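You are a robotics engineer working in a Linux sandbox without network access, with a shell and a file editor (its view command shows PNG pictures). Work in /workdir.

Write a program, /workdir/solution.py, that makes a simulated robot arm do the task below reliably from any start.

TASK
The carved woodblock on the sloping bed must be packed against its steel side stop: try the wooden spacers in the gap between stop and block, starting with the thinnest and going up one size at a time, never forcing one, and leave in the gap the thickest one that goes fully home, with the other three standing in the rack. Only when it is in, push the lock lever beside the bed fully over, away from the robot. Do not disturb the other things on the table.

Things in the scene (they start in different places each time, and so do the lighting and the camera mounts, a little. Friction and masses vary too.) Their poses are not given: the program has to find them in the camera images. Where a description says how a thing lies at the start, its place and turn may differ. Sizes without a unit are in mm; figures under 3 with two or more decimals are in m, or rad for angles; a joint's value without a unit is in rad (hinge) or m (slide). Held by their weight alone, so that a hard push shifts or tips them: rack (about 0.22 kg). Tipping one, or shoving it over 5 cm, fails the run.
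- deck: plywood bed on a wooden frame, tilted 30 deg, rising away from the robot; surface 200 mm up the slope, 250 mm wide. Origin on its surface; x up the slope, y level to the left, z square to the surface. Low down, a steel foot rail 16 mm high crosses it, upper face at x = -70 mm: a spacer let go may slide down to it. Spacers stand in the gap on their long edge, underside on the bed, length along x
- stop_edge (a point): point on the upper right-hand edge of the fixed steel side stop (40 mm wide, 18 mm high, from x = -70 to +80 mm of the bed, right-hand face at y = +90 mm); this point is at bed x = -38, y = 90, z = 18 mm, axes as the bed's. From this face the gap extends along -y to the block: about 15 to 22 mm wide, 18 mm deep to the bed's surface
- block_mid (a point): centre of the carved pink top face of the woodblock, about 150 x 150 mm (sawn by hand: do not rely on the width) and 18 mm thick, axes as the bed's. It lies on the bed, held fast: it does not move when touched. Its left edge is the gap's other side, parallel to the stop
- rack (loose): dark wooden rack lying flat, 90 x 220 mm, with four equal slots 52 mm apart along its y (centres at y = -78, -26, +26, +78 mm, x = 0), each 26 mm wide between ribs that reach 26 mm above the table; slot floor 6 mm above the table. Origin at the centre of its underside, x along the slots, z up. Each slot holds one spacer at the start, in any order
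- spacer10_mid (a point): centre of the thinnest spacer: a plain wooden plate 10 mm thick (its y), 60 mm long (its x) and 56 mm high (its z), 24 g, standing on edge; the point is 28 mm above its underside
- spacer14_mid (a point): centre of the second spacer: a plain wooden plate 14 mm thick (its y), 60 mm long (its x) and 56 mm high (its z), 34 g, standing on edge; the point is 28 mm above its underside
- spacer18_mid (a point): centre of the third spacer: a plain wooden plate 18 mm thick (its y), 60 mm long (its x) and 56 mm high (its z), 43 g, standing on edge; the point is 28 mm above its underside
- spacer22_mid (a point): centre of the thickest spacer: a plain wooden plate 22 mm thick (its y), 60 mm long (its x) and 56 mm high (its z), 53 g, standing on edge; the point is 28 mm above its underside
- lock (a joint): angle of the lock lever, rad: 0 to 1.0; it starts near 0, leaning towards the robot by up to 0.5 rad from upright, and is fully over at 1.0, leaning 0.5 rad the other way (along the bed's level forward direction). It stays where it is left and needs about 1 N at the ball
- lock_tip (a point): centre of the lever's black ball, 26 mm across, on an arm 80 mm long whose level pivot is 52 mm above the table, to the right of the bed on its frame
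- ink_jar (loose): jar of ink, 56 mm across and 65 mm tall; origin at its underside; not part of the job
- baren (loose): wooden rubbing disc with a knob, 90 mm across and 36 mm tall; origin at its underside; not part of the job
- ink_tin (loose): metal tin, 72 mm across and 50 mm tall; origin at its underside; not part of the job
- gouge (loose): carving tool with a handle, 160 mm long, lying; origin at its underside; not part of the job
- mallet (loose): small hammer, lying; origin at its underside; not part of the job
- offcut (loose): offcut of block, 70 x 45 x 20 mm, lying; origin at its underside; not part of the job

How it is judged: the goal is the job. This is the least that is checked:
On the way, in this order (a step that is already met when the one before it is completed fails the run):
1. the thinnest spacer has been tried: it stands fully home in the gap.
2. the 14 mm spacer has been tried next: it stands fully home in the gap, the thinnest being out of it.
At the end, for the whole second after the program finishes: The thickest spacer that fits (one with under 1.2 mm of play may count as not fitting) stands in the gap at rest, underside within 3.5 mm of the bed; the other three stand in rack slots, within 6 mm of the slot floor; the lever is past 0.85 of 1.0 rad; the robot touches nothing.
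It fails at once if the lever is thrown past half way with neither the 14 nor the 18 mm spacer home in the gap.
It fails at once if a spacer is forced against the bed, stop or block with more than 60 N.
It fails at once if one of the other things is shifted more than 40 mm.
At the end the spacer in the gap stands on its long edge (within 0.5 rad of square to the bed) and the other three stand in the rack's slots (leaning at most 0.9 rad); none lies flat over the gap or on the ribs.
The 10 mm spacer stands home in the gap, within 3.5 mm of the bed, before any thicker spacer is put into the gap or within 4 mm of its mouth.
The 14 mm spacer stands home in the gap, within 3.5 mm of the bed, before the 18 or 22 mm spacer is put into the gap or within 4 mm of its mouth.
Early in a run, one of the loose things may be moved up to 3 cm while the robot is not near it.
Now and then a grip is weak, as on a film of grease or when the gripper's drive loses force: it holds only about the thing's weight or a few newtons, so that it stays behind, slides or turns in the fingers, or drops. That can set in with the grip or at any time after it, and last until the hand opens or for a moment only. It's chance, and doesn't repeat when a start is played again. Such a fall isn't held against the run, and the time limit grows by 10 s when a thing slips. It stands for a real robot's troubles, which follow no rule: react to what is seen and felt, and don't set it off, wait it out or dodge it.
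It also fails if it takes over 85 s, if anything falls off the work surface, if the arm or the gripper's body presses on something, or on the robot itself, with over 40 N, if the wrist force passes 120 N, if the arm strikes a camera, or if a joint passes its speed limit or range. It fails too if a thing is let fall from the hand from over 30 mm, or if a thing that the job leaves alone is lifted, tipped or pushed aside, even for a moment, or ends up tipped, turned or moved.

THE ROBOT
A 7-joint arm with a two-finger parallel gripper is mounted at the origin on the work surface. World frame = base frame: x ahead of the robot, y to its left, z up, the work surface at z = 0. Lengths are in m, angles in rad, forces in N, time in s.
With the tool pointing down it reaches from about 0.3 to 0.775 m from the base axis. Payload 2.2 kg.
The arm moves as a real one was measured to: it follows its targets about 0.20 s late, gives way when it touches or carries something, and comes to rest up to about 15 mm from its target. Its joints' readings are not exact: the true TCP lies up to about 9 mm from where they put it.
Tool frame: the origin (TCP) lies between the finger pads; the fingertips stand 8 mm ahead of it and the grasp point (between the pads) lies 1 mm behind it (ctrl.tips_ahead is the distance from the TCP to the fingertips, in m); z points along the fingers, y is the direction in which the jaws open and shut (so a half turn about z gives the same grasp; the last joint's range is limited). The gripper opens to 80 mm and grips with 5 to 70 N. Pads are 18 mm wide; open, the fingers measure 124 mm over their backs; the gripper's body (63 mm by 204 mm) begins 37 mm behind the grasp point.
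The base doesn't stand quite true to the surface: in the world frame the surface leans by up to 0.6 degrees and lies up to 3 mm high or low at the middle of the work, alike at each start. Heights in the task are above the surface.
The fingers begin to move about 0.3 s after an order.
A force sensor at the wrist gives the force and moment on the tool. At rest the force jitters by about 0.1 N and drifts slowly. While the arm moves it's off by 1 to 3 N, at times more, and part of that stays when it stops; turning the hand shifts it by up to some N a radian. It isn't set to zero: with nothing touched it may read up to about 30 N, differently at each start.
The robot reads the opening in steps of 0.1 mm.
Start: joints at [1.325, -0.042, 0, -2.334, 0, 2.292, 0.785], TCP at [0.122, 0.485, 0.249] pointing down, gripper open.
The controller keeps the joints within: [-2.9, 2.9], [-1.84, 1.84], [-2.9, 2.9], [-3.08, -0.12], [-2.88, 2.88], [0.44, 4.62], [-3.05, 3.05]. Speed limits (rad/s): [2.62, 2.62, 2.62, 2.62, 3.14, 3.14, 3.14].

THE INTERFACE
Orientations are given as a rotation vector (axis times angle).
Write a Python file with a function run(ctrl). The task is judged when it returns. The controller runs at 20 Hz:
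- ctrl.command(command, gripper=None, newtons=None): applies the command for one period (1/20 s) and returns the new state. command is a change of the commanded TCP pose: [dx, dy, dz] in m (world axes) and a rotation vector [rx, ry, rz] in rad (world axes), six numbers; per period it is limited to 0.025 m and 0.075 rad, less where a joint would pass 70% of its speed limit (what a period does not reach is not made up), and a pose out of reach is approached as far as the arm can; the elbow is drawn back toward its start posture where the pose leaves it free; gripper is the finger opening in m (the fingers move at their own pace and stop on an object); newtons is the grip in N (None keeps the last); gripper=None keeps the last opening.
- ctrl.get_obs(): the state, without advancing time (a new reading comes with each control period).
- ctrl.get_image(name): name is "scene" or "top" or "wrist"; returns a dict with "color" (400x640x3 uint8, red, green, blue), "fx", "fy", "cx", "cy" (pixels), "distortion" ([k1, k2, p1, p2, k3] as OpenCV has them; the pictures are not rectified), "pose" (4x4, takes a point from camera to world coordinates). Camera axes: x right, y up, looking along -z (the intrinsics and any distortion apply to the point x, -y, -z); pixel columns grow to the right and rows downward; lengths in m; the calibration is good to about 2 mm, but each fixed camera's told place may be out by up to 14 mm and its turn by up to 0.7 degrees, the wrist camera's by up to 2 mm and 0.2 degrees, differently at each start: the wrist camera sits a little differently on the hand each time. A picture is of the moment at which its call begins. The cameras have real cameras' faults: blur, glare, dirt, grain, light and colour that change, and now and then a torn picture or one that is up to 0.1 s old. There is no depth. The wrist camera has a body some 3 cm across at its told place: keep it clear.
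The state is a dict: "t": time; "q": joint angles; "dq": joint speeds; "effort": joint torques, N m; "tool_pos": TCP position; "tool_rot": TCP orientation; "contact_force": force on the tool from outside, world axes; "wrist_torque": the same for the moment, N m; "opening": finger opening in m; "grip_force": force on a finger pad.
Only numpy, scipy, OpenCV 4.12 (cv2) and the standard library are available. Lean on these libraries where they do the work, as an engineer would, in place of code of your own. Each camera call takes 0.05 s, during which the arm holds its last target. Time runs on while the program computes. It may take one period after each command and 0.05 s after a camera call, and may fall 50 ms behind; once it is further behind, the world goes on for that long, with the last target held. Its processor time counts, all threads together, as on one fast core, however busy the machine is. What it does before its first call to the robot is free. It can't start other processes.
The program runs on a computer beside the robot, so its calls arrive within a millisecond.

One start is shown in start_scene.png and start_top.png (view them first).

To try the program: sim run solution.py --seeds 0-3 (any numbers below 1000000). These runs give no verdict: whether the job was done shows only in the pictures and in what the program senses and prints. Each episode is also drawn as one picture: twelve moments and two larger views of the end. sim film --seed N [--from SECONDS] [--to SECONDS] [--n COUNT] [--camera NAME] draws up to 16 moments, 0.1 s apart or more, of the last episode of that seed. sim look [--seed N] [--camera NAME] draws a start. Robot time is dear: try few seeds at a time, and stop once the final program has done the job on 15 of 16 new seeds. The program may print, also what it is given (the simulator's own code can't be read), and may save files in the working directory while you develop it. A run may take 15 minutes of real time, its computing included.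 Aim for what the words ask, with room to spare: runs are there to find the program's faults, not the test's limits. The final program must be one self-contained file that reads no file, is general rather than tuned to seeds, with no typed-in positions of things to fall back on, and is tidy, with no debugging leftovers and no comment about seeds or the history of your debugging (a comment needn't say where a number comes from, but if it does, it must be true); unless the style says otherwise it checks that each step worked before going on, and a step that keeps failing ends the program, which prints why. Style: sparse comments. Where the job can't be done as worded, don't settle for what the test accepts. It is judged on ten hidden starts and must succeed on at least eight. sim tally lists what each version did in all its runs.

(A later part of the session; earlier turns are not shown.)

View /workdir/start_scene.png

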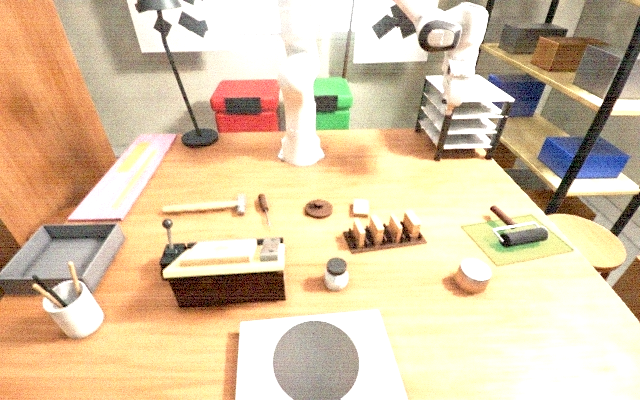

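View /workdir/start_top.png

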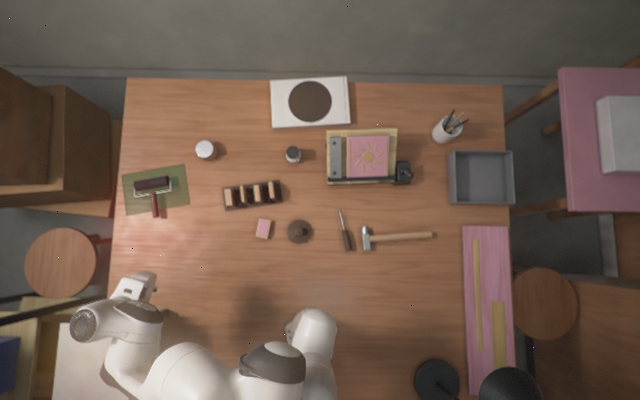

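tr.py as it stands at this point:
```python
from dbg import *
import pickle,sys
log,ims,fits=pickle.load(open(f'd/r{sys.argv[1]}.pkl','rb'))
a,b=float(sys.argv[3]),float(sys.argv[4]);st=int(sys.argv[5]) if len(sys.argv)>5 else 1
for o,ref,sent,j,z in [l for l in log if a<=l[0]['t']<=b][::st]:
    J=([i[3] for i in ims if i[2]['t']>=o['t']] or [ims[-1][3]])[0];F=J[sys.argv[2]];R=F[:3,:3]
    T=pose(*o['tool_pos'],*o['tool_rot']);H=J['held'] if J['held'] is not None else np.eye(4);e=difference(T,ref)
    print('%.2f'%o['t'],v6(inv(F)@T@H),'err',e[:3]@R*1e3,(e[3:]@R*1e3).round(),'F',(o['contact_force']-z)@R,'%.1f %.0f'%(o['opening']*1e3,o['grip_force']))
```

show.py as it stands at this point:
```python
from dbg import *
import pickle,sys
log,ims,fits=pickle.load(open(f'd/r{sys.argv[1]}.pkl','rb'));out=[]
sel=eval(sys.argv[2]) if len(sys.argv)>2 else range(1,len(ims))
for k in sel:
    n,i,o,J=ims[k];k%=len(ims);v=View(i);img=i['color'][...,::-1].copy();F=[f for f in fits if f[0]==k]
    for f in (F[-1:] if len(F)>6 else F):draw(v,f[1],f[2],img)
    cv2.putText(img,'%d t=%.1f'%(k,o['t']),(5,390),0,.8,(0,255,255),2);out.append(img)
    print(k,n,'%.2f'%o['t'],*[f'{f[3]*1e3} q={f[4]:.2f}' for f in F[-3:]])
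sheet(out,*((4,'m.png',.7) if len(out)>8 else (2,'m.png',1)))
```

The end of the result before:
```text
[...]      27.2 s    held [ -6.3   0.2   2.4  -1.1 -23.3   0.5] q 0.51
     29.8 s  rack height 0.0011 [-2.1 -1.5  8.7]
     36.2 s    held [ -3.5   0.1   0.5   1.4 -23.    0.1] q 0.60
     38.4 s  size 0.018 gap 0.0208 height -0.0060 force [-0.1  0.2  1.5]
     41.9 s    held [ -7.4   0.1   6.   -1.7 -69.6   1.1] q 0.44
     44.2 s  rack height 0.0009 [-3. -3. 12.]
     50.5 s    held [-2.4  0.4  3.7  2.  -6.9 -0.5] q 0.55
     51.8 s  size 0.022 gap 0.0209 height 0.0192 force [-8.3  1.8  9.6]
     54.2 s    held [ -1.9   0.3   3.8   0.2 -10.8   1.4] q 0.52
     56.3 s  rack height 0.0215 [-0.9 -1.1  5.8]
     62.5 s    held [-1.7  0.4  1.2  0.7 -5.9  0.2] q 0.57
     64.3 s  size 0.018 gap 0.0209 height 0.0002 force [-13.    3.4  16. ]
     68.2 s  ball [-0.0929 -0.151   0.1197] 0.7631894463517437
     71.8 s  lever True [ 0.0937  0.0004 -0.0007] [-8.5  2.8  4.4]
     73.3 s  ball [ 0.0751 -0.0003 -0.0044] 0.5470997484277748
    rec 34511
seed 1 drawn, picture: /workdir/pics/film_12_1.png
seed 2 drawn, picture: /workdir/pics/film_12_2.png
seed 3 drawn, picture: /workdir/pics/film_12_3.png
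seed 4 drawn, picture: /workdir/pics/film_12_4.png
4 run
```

```bash
cd /workdir; echo s1; python3 tr.py 07537 bed 37.3 40.7 2; echo s2; python3 tr.py 90913 rack 15.6 16.8 2;python3 tr.py 90913 bed 24.2 25.5 2; echo s4; python3 tr.py 34511 bed 37.3 38.5 2;python3 tr.py 34511 rack 54.8 57 2; cat > gf.py <<'E'
import pickle,sys
for n in sys.argv[1:]:
    log=pickle.load(open(f'd/r{n}.pkl','rb'))[0];p=0;o=[]
    for l in log:
        g=l[0]['grip_force']
        if abs(g-p)>5 or (g>0)!=(p>0):o.append('%.1f:%.1f/%.1f'%(l[0]['t'],g,l[0]['opening']*1e3));p=g
    print(n,*o)
E
python3 gf.py 07537 90913 34511;  python3 show.py 11956 "[0,1]"; cp m.png m1.png; python3 show.py 07537 "[-3,-1]"; cp m.png m2.png;python3 show.py 90913 "[4,7,13,-1]"; cp m.png m3.png;python3 show.py 34511 "[13,14]"; python3 -c "
import cv2,numpy as np
cv2.imwrite('m.png',np.vstack([cv2.imread(f'm{i}.png') for i in (1,2,3,'')]))"
```

View /workdir/m.png

```text
s1
37.33 [-31.4  81.5  25.5   0.2  38.7  -1.5] err [1.2 1.4 0.8] [ 1. -4. -2.] F [-1.1  0.3  0.3] 17.8 40
37.43 [-32.   79.5  24.6  -0.8  40.6  -1.5] err [ 0.7 -0.6 -0.1] [ 0. -2. -2.] F [-0.4 -0.1  0.3] 17.8 40
37.53 [-32.1  79.3  23.7  -0.   42.2   0.7] err [ 0.7 -0.8 -1. ] [ 1. -0.  0.] F [-0.4 -0.4 -0.3] 17.8 40
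37.63 [-32.1  79.7  23.4  -0.   42.9  -0.2] err [ 0.7 -0.4 -1.3] [ 1.  0. -1.] F [-0.7  0.2 -0. ] 17.8 40
37.73 [-32.2  79.7  23.4  -0.1  43.5  -0.1] err [ 0.6 -0.4 -1.3] [ 1.  1. -1.] F [-0.7  0.2 -0.1] 17.8 40
37.83 [-32.5  79.3  23.4  -0.3  43.8  -0.3] err [ 0.3 -0.8 -1.3] [ 1.  1. -1.] F [-0.8 -0.3  0.2] 17.8 40
37.93 [-32.6  79.1  23.6  -0.4  43.7  -0.7] err [ 0.2 -1.  -1.1] [ 1.  1. -1.] F [-0.2 -0.3  0.7] 17.8 40
38.03 [-32.1  80.   21.8  -0.7  41.5   2.7] err [ 0.6 -0.   0.6] [ 0. -1.  2.] F [-0.3 -0.   0.2] 17.8 40
38.13 [-32.3  81.1  19.3  -0.4  40.3   5.4] err [0.4 1.1 1.1] [ 1. -2.  5.] F [-1.1 -0.7  9.9] 17.8 40
38.23 [-33.   80.7  16.6  -1.1  40.1   2.5] err [-0.7 -0.4 -2.7] [-1. -0. -3.] F [-0.1 -0.8  0.4] 17.8 40
38.33 [-32.   80.8   9.7  -1.9  37.4   4.8] err [ 0.8  0.1 -6.9] [-1. -3.  2.] F [ 0.7 -3.7  0.5] 17.8 40
38.43 [-33.   80.5   7.2  -0.6  41.8   3.8] err [-0.2 -0.2 -7.2] [ 0. -1.  3.] F [-1.   0.7 -0.6] 17.8 40
38.53 [-32.5  80.6   7.   -1.   35.   -1.7] err [ 0.8  0.1 -4.4] [-0. -2. -2.] F [ 0.7 -0.9  0.2] 17.8 40
38.63 [-33.3  80.5   6.6   0.5  19.9  -0.5] err [ 1.2  0.  -1.8] [ 2. -4. -1.] F [ 0.8  0.3 -0.4] 17.8 40
38.73 [-35.7  80.5   6.1  -0.    9.1  -1. ] err [0.3 0.1 0.7] [ 1. -1. -2.] F [0.4 0.  0.6] 17.8 40
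38.83 [-37.2  80.6   5.2  -0.    4.   -0.5] err [-0.4  0.1  2.8] [ 1.  1. -1.] F [ 0.2 -1.7  0.4] 17.8 40
38.93 [-37.5  80.6   3.   -2.1   1.9   0.2] err [-0.7  0.2  3.6] [-1. -1. -0.] F [-0.1 -0.1  0.5] 17.8 40
39.03 [-38.   80.5   0.1  -1.    0.6   0.8] err [-1.3  0.1  3.7] [-0. -2.  0.] F [ 0.8  6.7 18.1] 17.8 40
39.13 [-37.8  80.5   0.3   0.   -0.7   0.9] err [ 0.2 -0.   0.2] [ 1. -1.  0.] F [-1.8  4.9 13.7] 17.8 40
39.23 [-37.7  80.4   0.4   0.2  -1.2   0.3] err [ 0.3 -0.1  0.2] [ 1. -2. -0.] F [-1.7  4.7 10.7] 17.8 40
39.33 [-37.7  80.4   0.4   0.3  -1.2   0.3] err [ 0.3 -0.1  0.2] [ 1. -2. -0.] F [-1.5  4.6 11. ] 17.8 40
39.43 [-37.9  80.4   0.1   0.2  -0.9   0.3] err [ 0.1 -0.1  0. ] [ 1. -2. -1.] F [0.2 0.2 0.5] 23.9 0
39.53 [-38.   80.5   0.    0.   -0.2   0.5] err [-0.   0.  -0.1] [ 1. -1. -0.] F [ 0.  -0.1  0.6] 29.2 0
39.63 [-37.9  80.6  -0.   -1.    0.9   0.6] err [ 0.1  0.1 -0.2] [ 0.  0. -0.] F [ 0.4 -0.1  0.5] 30.0 0
39.73 [-38.   80.5  -0.   -1.5   1.5   0.8] err [ 0.1  0.1 -0.2] [-0.  1. -0.] F [0.2 0.4 0.4] 30.0 0
39.83 [-38.   80.3  -0.   -1.5   1.    0.1] err [ 0.1 -0.1 -0.1] [-0.  0. -1.] F [-0.1  0.2  0.5] 27.8 0
39.93 [-38.   80.1   0.   -1.2  -0.   -1.4] err [ 0.  -0.3 -0.1] [-0. -1. -2.] F [-0.1 -0.2  0.5] 19.2 0
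40.03 [-38.   80.4  -0.    0.    0.   -0. ] err [ 0.  -0.  -0.1] [ 1. -1. -1.] F [0.  1.7 6.3] 17.8 40
40.13 [-37.9  80.6  -0.1  -0.2   1.3   2.6] err [ 0.1  0.1 -0.2] [1. 1. 2.] F [-0.8  1.1  1. ] 18.0 17
40.23 [-37.7  80.3   0.6  -1.9   2.    3.2] err [ 0.4 -0.1 -1.2] [-1.  1.  2.] F [ 0.6  3.1 -0.8] 18.0 4
40.33 [-37.6  80.1   9.3   2.4   5.5   3.2] err [ 0.6 -0.4 -2.4] [3. 5. 2.] F [ 0.7  1.4 -1.6] 18.0 4
40.43 [-36.3  79.   29.3  10.7   9.    1.8] err [ 2.1 -1.9 -1.8] [12.  8.  1.] F [ 0.1  2.6 -0.9] 17.3 4
40.53 [-32.5  75.5  52.4   0.8  -2.8   0.3] err [  5.4  -5.2 -10. ] [ 2. -4. -0.] F [ 0.  -0.5  0.9] 2.7 0
40.63 [-32.2  75.4  66.9  -6.5 -10.7  -0.5] err [ 5.3 -5.   4.5] [ -5. -12.  -1.] F [-0.  -1.3  2.3] 0.4 0
s2
15.62 [  0.8 -25.3  32.7   1.    0.2  -1.1] err [ 0.8  0.6 -1.3] [ 1.  0. -1.] F [-0.1 -0.1  0.7] 10.0 5
15.72 [  0.6 -25.4  31.   -0.1  -4.5   0.1] err [ 0.4  0.6 -0. ] [-0. -4.  0.] F [0.4 0.2 0.5] 10.0 5
15.82 [ -0.9 -26.3  28.   -3.3  -1.5   1.8] err [-1.  -0.2  1.1] [-3. -2.  2.] F [-0.7  0.4  0.7] 10.0 5
15.92 [ -1.  -27.3  24.4  -3.3  -0.4   2.9] err [-1.  -1.1  1.4] [-3. -0.  3.] F [-0.4  1.1  0.5] 10.0 5
16.02 [  0.  -27.7  19.6  -1.9  -1.9   1.7] err [-0.1 -1.7  0.6] [-2. -2.  2.] F [ 0.2 -0.9  0.7] 10.0 5
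16.12 [  0.5 -27.7  15.   -1.9  -0.1   1.1] err [ 0.5 -1.6 -0. ] [-2. -0.  1.] F [-0.8  0.1 -0.1] 10.0 5
16.22 [  0.8 -27.4  10.7  -2.4   0.5  -0.3] err [ 0.8 -1.3 -0.3] [-2.  1. -0.] F [-0.1 -0.4  0.3] 10.0 5
16.32 [  0.8 -27.    6.7  -2.3  -0.4  -0.9] err [ 0.8 -0.9 -0.3] [-2. -0. -1.] F [-0.1 -0.1  1.1] 10.0 5
16.42 [  0.6 -26.9   3.3  -1.3  -0.9   0.5] err [ 0.5 -0.9  0.3] [-1. -1.  1.] F [ 0.1 -0.2  1. ] 10.0 5
16.52 [  0.5 -26.8   1.7  -0.5  -0.5   0.4] err [ 0.5 -0.8  0.7] [-1. -1.  0.] F [-0.2 -0.8  0.3] 10.0 5
16.62 [  1.1 -26.    1.7   0.5  -1.   -0.8] err [ 1.1 -0.   0.7] [ 0. -1. -1.] F [-0.5  0.1  0.1] 10.0 5
16.72 [  1.  -25.9   1.   -0.3  -0.5  -0.9] err [1.  0.1 0. ] [-0. -1. -1.] F [-0.  -0.2  0.8] 10.0 5
24.23 [-33.4  78.3  29.3   0.2  38.6   0.1] err [ 0.5 -0.6  0.1] [-1. -2.  1.] F [ 0.9 -0.1  0.5] 13.9 12
24.33 [-34.7  79.7  27.7   3.2  40.5  -0.1] err [-0.7  0.8  1.6] [ 2. -0.  0.] F [-0.2 -0.1  0.7] 13.9 12
24.43 [-34.8  80.1  25.    5.   40.5  -1.2] err [-0.8  1.   1.8] [ 4. -0. -1.] F [-0.2 -0.1 -0.1] 13.9 12
24.53 [-34.3  79.3  20.9   4.2  37.8  -1.7] err [-0.4  0.3  0.8] [ 3. -3. -1.] F [ 0.4 -0.7  0.4] 13.9 12
24.63 [-32.5  78.7  15.8   0.1  17.1   0.1] err [ 2.2 -0.2 -1.2] [ -1. -13.   1.] F [ 0.7 -0.4 -0.5] 13.9 12
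24.73 [-36.1  79.1  11.8   0.6  16.6  -0.7] err [ 0.4  0.2 -2.4] [-0. -0. -0.] F [-0.5 -0.5 -1.5] 13.9 12
24.83 [-37.9  79.1   9.6  -0.2   6.9  -1.1] err [ 0.1  0.2 -1.6] [-1.  3. -1.] F [-0.4  0.6  0. ] 13.9 12
24.93 [-39.5  79.3   8.7   1.1   8.   -1.7] err [-0.9  0.3  0.5] [ 0.  7. -1.] F [ 0.   0.1 -0.1] 13.9 12
25.03 [-38.7  79.3   7.1   1.8   0.8  -1.5] err [-0.4  0.4  2. ] [ 1.  0. -1.] F [-0.3  0.4  0. ] 13.9 12
25.13 [-39.2  79.3   4.1   2.3  -0.2  -1.5] err [-0.9  0.3  1.9] [ 1. -1. -1.] F [0.2 0.6 1.2] 13.9 12
25.23 [-38.9  79.1   1.6   2.4   1.1  -1.4] err [-0.6  0.1  1.2] [ 1.  1. -1.] F [0.1 0.5 0.5] 13.9 12
25.33 [-38.6  79.    1.2   2.3   0.9  -1.3] err [-0.3  0.1  0.8] [ 1.  0. -1.] F [-0.4  0.3  0.9] 13.9 12
25.43 [-38.4  79.    0.8   2.3   0.7  -1.2] err [-0.1  0.   0.4] [ 1.  0. -1.] F [-0.3  0.5  1.2] 13.9 12
s4
37.31 [-33.   79.9  29.1   0.2  37.1  -1.6] err [1.3 0.3 0. ] [-0. -4. -1.] F [ 0.1 -0.2  0.7] 18.0 5
37.41 [-34.6  80.2  27.4   1.8  39.4  -3.1] err [-0.2  0.4  1.3] [ 1. -2. -3.] F [0.3 0.7 0.9] 18.0 5
37.51 [-35.5  79.9  24.7   2.8  42.8  -5. ] err [-1.   0.1  1.6] [ 2.  2. -5.] F [ 0.5 -0.6  1. ] 18.0 5
37.61 [-34.5  79.5  20.7   2.5  39.9  -5.4] err [-0.1 -0.3  0.7] [ 2. -1. -5.] F [-0.2 -0.1  0.4] 18.0 5
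37.71 [-32.5  79.7  15.4   0.7  15.4  -3.5] err [ 2.7 -0.  -1.5] [  0. -15.  -3.] F [ 1.3 -0.  -0.1] 18.0 5
37.81 [-37.   80.4  11.4   1.3  16.6  -2.7] err [ 0.   0.7 -2.6] [ 1. -0. -2.] F [ 0.2  0.1 -0.2] 18.0 5
37.91 [-38.8  80.4   9.5   0.9   6.4  -2.5] err [-0.2  0.8 -1.6] [ 0.  3. -2.] F [-0.4 -0.6  0.5] 18.0 5
38.01 [-39.9  80.2   8.7   1.7   7.7  -2.3] err [-1.   0.5  0.6] [ 1.  6. -2.] F [-0.3 -0.1  0.6] 18.0 5
38.11 [-39.2  80.2   7.    2.6   1.   -0.9] err [-0.5  0.4  2. ] [ 2. -0. -0.] F [ 0.6 -0.4  1.4] 18.0 5
38.21 [-39.6  80.1   3.8   2.7   1.2  -1. ] err [-0.9  0.3  1.8] [ 2. -0. -1.] F [ 0.1 -0.4  1.9] 18.0 5
38.31 [-39.4  79.9   1.1   2.4   2.7  -0.8] err [-0.6  0.2  0.6] [ 2.  1. -0.] F [0.4 0.1 1.2] 18.0 5
38.41 [-38.8  79.9   0.6   2.3   1.9  -0.6] err [-0.1  0.2  0. ] [ 2.  1. -0.] F [0.7 0.2 1.4] 18.0 5
54.81 [ 3.4 71.4 82.6 -1.9 -2.7  4.2] err [-3.1  3.2 -0.8] [-0. -2.  4.] F [-0.4 -0.2 -0.4] 21.7 40
54.91 [-3.6 76.8 74.2 -8.5  1.5 10. ] err [-4.6  0.7 -1.3] [-8.  2. 10.] F [-3.4  1.1  0.9] 21.7 40
55.01 [-0.3 75.5 63.3 -7.9 -2.7  0.7] err [-0.3 -2.2 -0.3] [-8. -3.  1.] F [0.5 0.5 1.7] 21.7 40
55.11 [ 1.6 74.3 45.8 -5.3 -1.9 -3.9] err [ 1.6 -3.5 -1.3] [-5. -2. -4.] F [ 1.7 -0.2 -1.8] 21.7 40
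55.21 [-0.5 74.  33.7 -7.4  8.2  0.4] err [-0.2 -3.7 -2.4] [-7.  8.  0.] F [-0.4 -0.7 -2.9] 21.7 40
55.31 [ 1.  75.6 33.4 -5.   6.6 -0.3] err [ 1.2 -2.3 -0.6] [-5.  7. -0.] F [-0.6 -0.3  0.5] 21.7 40
55.41 [ 2.7 77.6 34.7 -0.2  1.2 -1.3] err [ 2.8 -0.4  0.7] [-0.  1. -1.] F [ 0.  -0.   0.3] 21.7 40
55.51 [ 2.  78.4 34.7  0.2  1.4 -0.4] err [2.1 0.4 0.7] [ 0.  1. -0.] F [-0.7 -0.3 -0.1] 21.7 40
55.61 [ 1.6 79.3 34.5  1.2  0.2 -0. ] err [1.6 1.3 0.5] [ 1.  0. -0.] F [-0.1  0.   0.5] 21.7 40
55.71 [ 1.4 79.7 34.2  1.4 -1.  -0.2] err [1.4 1.6 0.2] [ 1. -1. -0.] F [-0.1 -0.4  0.2] 21.7 40
55.81 [ 1.3 79.7 34.   1.3 -0.8 -1. ] err [1.3 1.7 0. ] [ 1. -1. -1.] F [-0.1 -0.4  0.2] 21.7 40
55.91 [ 1.3 79.6 33.9  1.7 -0.5 -2.1] err [ 1.3  1.6 -0.1] [ 2. -0. -2.] F [-0.  -0.2  0.5] 21.7 40
56.01 [ 1.4 79.2 33.7  2.  -0.5 -0.8] err [ 1.4  1.2 -0.3] [ 2. -1. -1.] F [-0.2 -0.3  0.5] 21.7 40
56.11 [ 1.3 78.1 31.5  1.8 -3.6  1.2] err [ 1.2 -0.   0.5] [ 2. -4.  1.] F [0.3 0.1 0.5] 21.7 40
56.21 [-0.1 76.5 28.1 -2.4 -2.1  1.5] err [-0.1 -1.4  1.1] [-2. -2.  1.] F [ 0.4 -0.5 -0. ] 21.7 40
56.31 [-0.2 76.8 27.5 -2.2 -1.2  0. ] err [-0.3 -1.1  4.6] [-2. -1.  0.] F [-0.7 -1.2  5.8] 21.7 40
56.41 [ 0.2 77.2 26.9 -0.1 -1.   0.1] err [ 0.4  0.3 -0.6] [2. 0. 0.] F [0.5 0.4 0.3] 21.7 40
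56.51 [-0.1 76.8 25.3 -1.8 -0.8  1.2] err [ 0.2 -0.  -2.2] [0. 0. 1.] F [-0.2  0.2 -0.4] 21.7 40
56.61 [-0.1 76.8 25.1 -3.5 -2.2  2.3] err [ 0.1 -0.  -2.4] [-1. -1.  2.] F [ 0.1 -0.3  0.1] 21.7 40
56.71 [-0.2 77.  25.2 -3.5 -2.3  1.9] err [-0.   0.2 -2.3] [-1. -1.  2.] F [-0.1 -0.8  0.3] 27.9 0
56.81 [ 0.1 77.4 26.1 -1.3 -1.8 -1.3] err [ 0.3  0.6 -1.4] [ 1. -1. -1.] F [ 0.  -0.7  0.7] 34.8 0
56.91 [ 1.  77.7 28.   0.4 -3.7 -2.8] err [1.2 0.8 0.2] [ 3. -3. -3.] F [-0.1 -0.1 -0.3] 35.9 0
07537 4.4:0.0/15.1 4.5:40.0/9.7 10.7:0.0/12.0 11.2:0.0/11.2 11.3:40.0/9.7 16.4:0.0/11.9 19.5:0.0/14.3 19.6:39.9/13.8 24.8:0.0/15.9 25.4:0.1/15.1 25.4:39.4/13.8 30.8:0.0/16.1 33.8:0.0/18.2 33.9:40.0/17.8 39.4:0.0/20.0 39.9:0.0/19.2 40.0:39.9/17.8 40.1:16.9/18.0 40.2:5.0/18.0 40.5:0.0/7.7
90913 4.4:0.1/15.1 4.5:40.0/9.7 10.8:0.0/12.0 11.4:40.0/9.7 11.6:12.7/10.0 11.6:5.9/10.0 17.0:0.0/12.1 17.1:0.5/22.8 17.3:0.0/23.9 20.0:0.0/14.3 20.0:40.0/13.8 20.2:30.0/13.8 20.2:13.6/13.9 25.7:0.0/16.1 26.3:40.0/13.8 31.6:0.0/15.9 34.6:0.0/18.2 34.6:40.0/17.8 39.9:0.0/20.0 40.5:40.0/17.8 46.0:0.0/20.0 49.3:0.0/22.3 49.4:40.0/21.7 60.0:0.0/23.9 63.3:0.0/18.2 63.4:40.0/17.8 68.8:0.0/20.0 74.2:1.2/0.4 75.7:0.0/0.4
34511 4.5:0.2/15.1 4.6:40.0/9.7 10.7:0.0/12.0 11.3:40.0/9.7 16.4:0.0/12.0 19.4:0.0/14.3 19.5:40.0/13.8 24.2:0.0/15.9 24.9:40.0/13.8 30.1:0.0/15.9 32.9:0.0/34.0 33.1:0.0/31.9 33.3:0.3/18.2 33.3:40.0/17.8 33.5:16.9/18.0 33.5:6.2/18.0 38.8:0.0/20.1 39.4:40.0/17.8 44.5:0.0/20.0 44.9:0.0/32.0 46.9:0.0/37.9 47.0:0.0/37.9 47.5:0.1/22.3 47.6:40.0/21.7 56.7:0.0/23.9 56.7:0.0/27.9 56.8:0.0/32.5 59.7:0.8/18.2 59.7:40.0/17.8 64.7:0.0/20.0 70.2:1.7/0.4 72.1:0.0/0.4
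0 top 0.00
1 wrist 2.60 [ 0.8 -2.3 -0.5 -0.  -0.   2.5] q=0.42 [ 0.8 -4.3 -0.6 -0.  -0.   2.1] q=0.44 [  0.1  -0.    0.2  -1.7 -13.4   1.2  -0.   -0.    0.9  -0.4  -0.9   0.1   1.1   1.2] q=0.41
10 wrist 42.08
12 scene 42.18
4 wrist 13.97 [-3.1  0.4  0.6 -0.6 -2.4  0.2] q=0.42 [ 1.  -1.9  0.8 -0.  21.5 -0.5] q=0.36 [-0.2  0.9 -1.9 -0.4 -7.1  0.1  0.1 -0.1  0.  -0.1  0.3 -0.1] q=0.46
7 wrist 28.93 [ -2.8   0.4   0.9  -0.5 -10.5   1.1] q=0.41 [ 0.4  0.3  0.6 -0.4 -5.5  3.3] q=0.28 [ -0.6   0.5  -0.4  -3.5 -10.6   2.5  -0.3  -0.3   0.4  -0.4   0.   -0.7] q=0.41
13 wrist 57.23 [  0.5  -0.1   0.1  -0.6 -11.5   0.9] q=0.50 [ -1.4  -0.2  -0.2  -0.2 -20.1   0.3] q=0.26 [-0.1  0.3 -0.9 -2.6 -6.   0.7 -0.2  0.1 -0.2  0.1  0.3  0.2] q=0.47
18 wrist 76.75 [4.1 1.4 3.7] q=0.30
13 wrist 54.25 [ 0.4 -0.1  0.1  0.2 -3.8  1.4] q=0.52 [-1.3 -0.7 -0.8 -4.7 -4.2  2.3] q=0.48 [  0.1   0.4   0.2   0.3 -13.5  -0.1  -0.    0.   -0.2   0.    0.7  -1.8] q=0.46
14 wrist 58.11 [  0.5  -0.7   0.4  -4.1 -18.6   2.4   0.    0.2  -0.1   0.2   0.3  -0.2  -3.4   1.8] q=0.50
```

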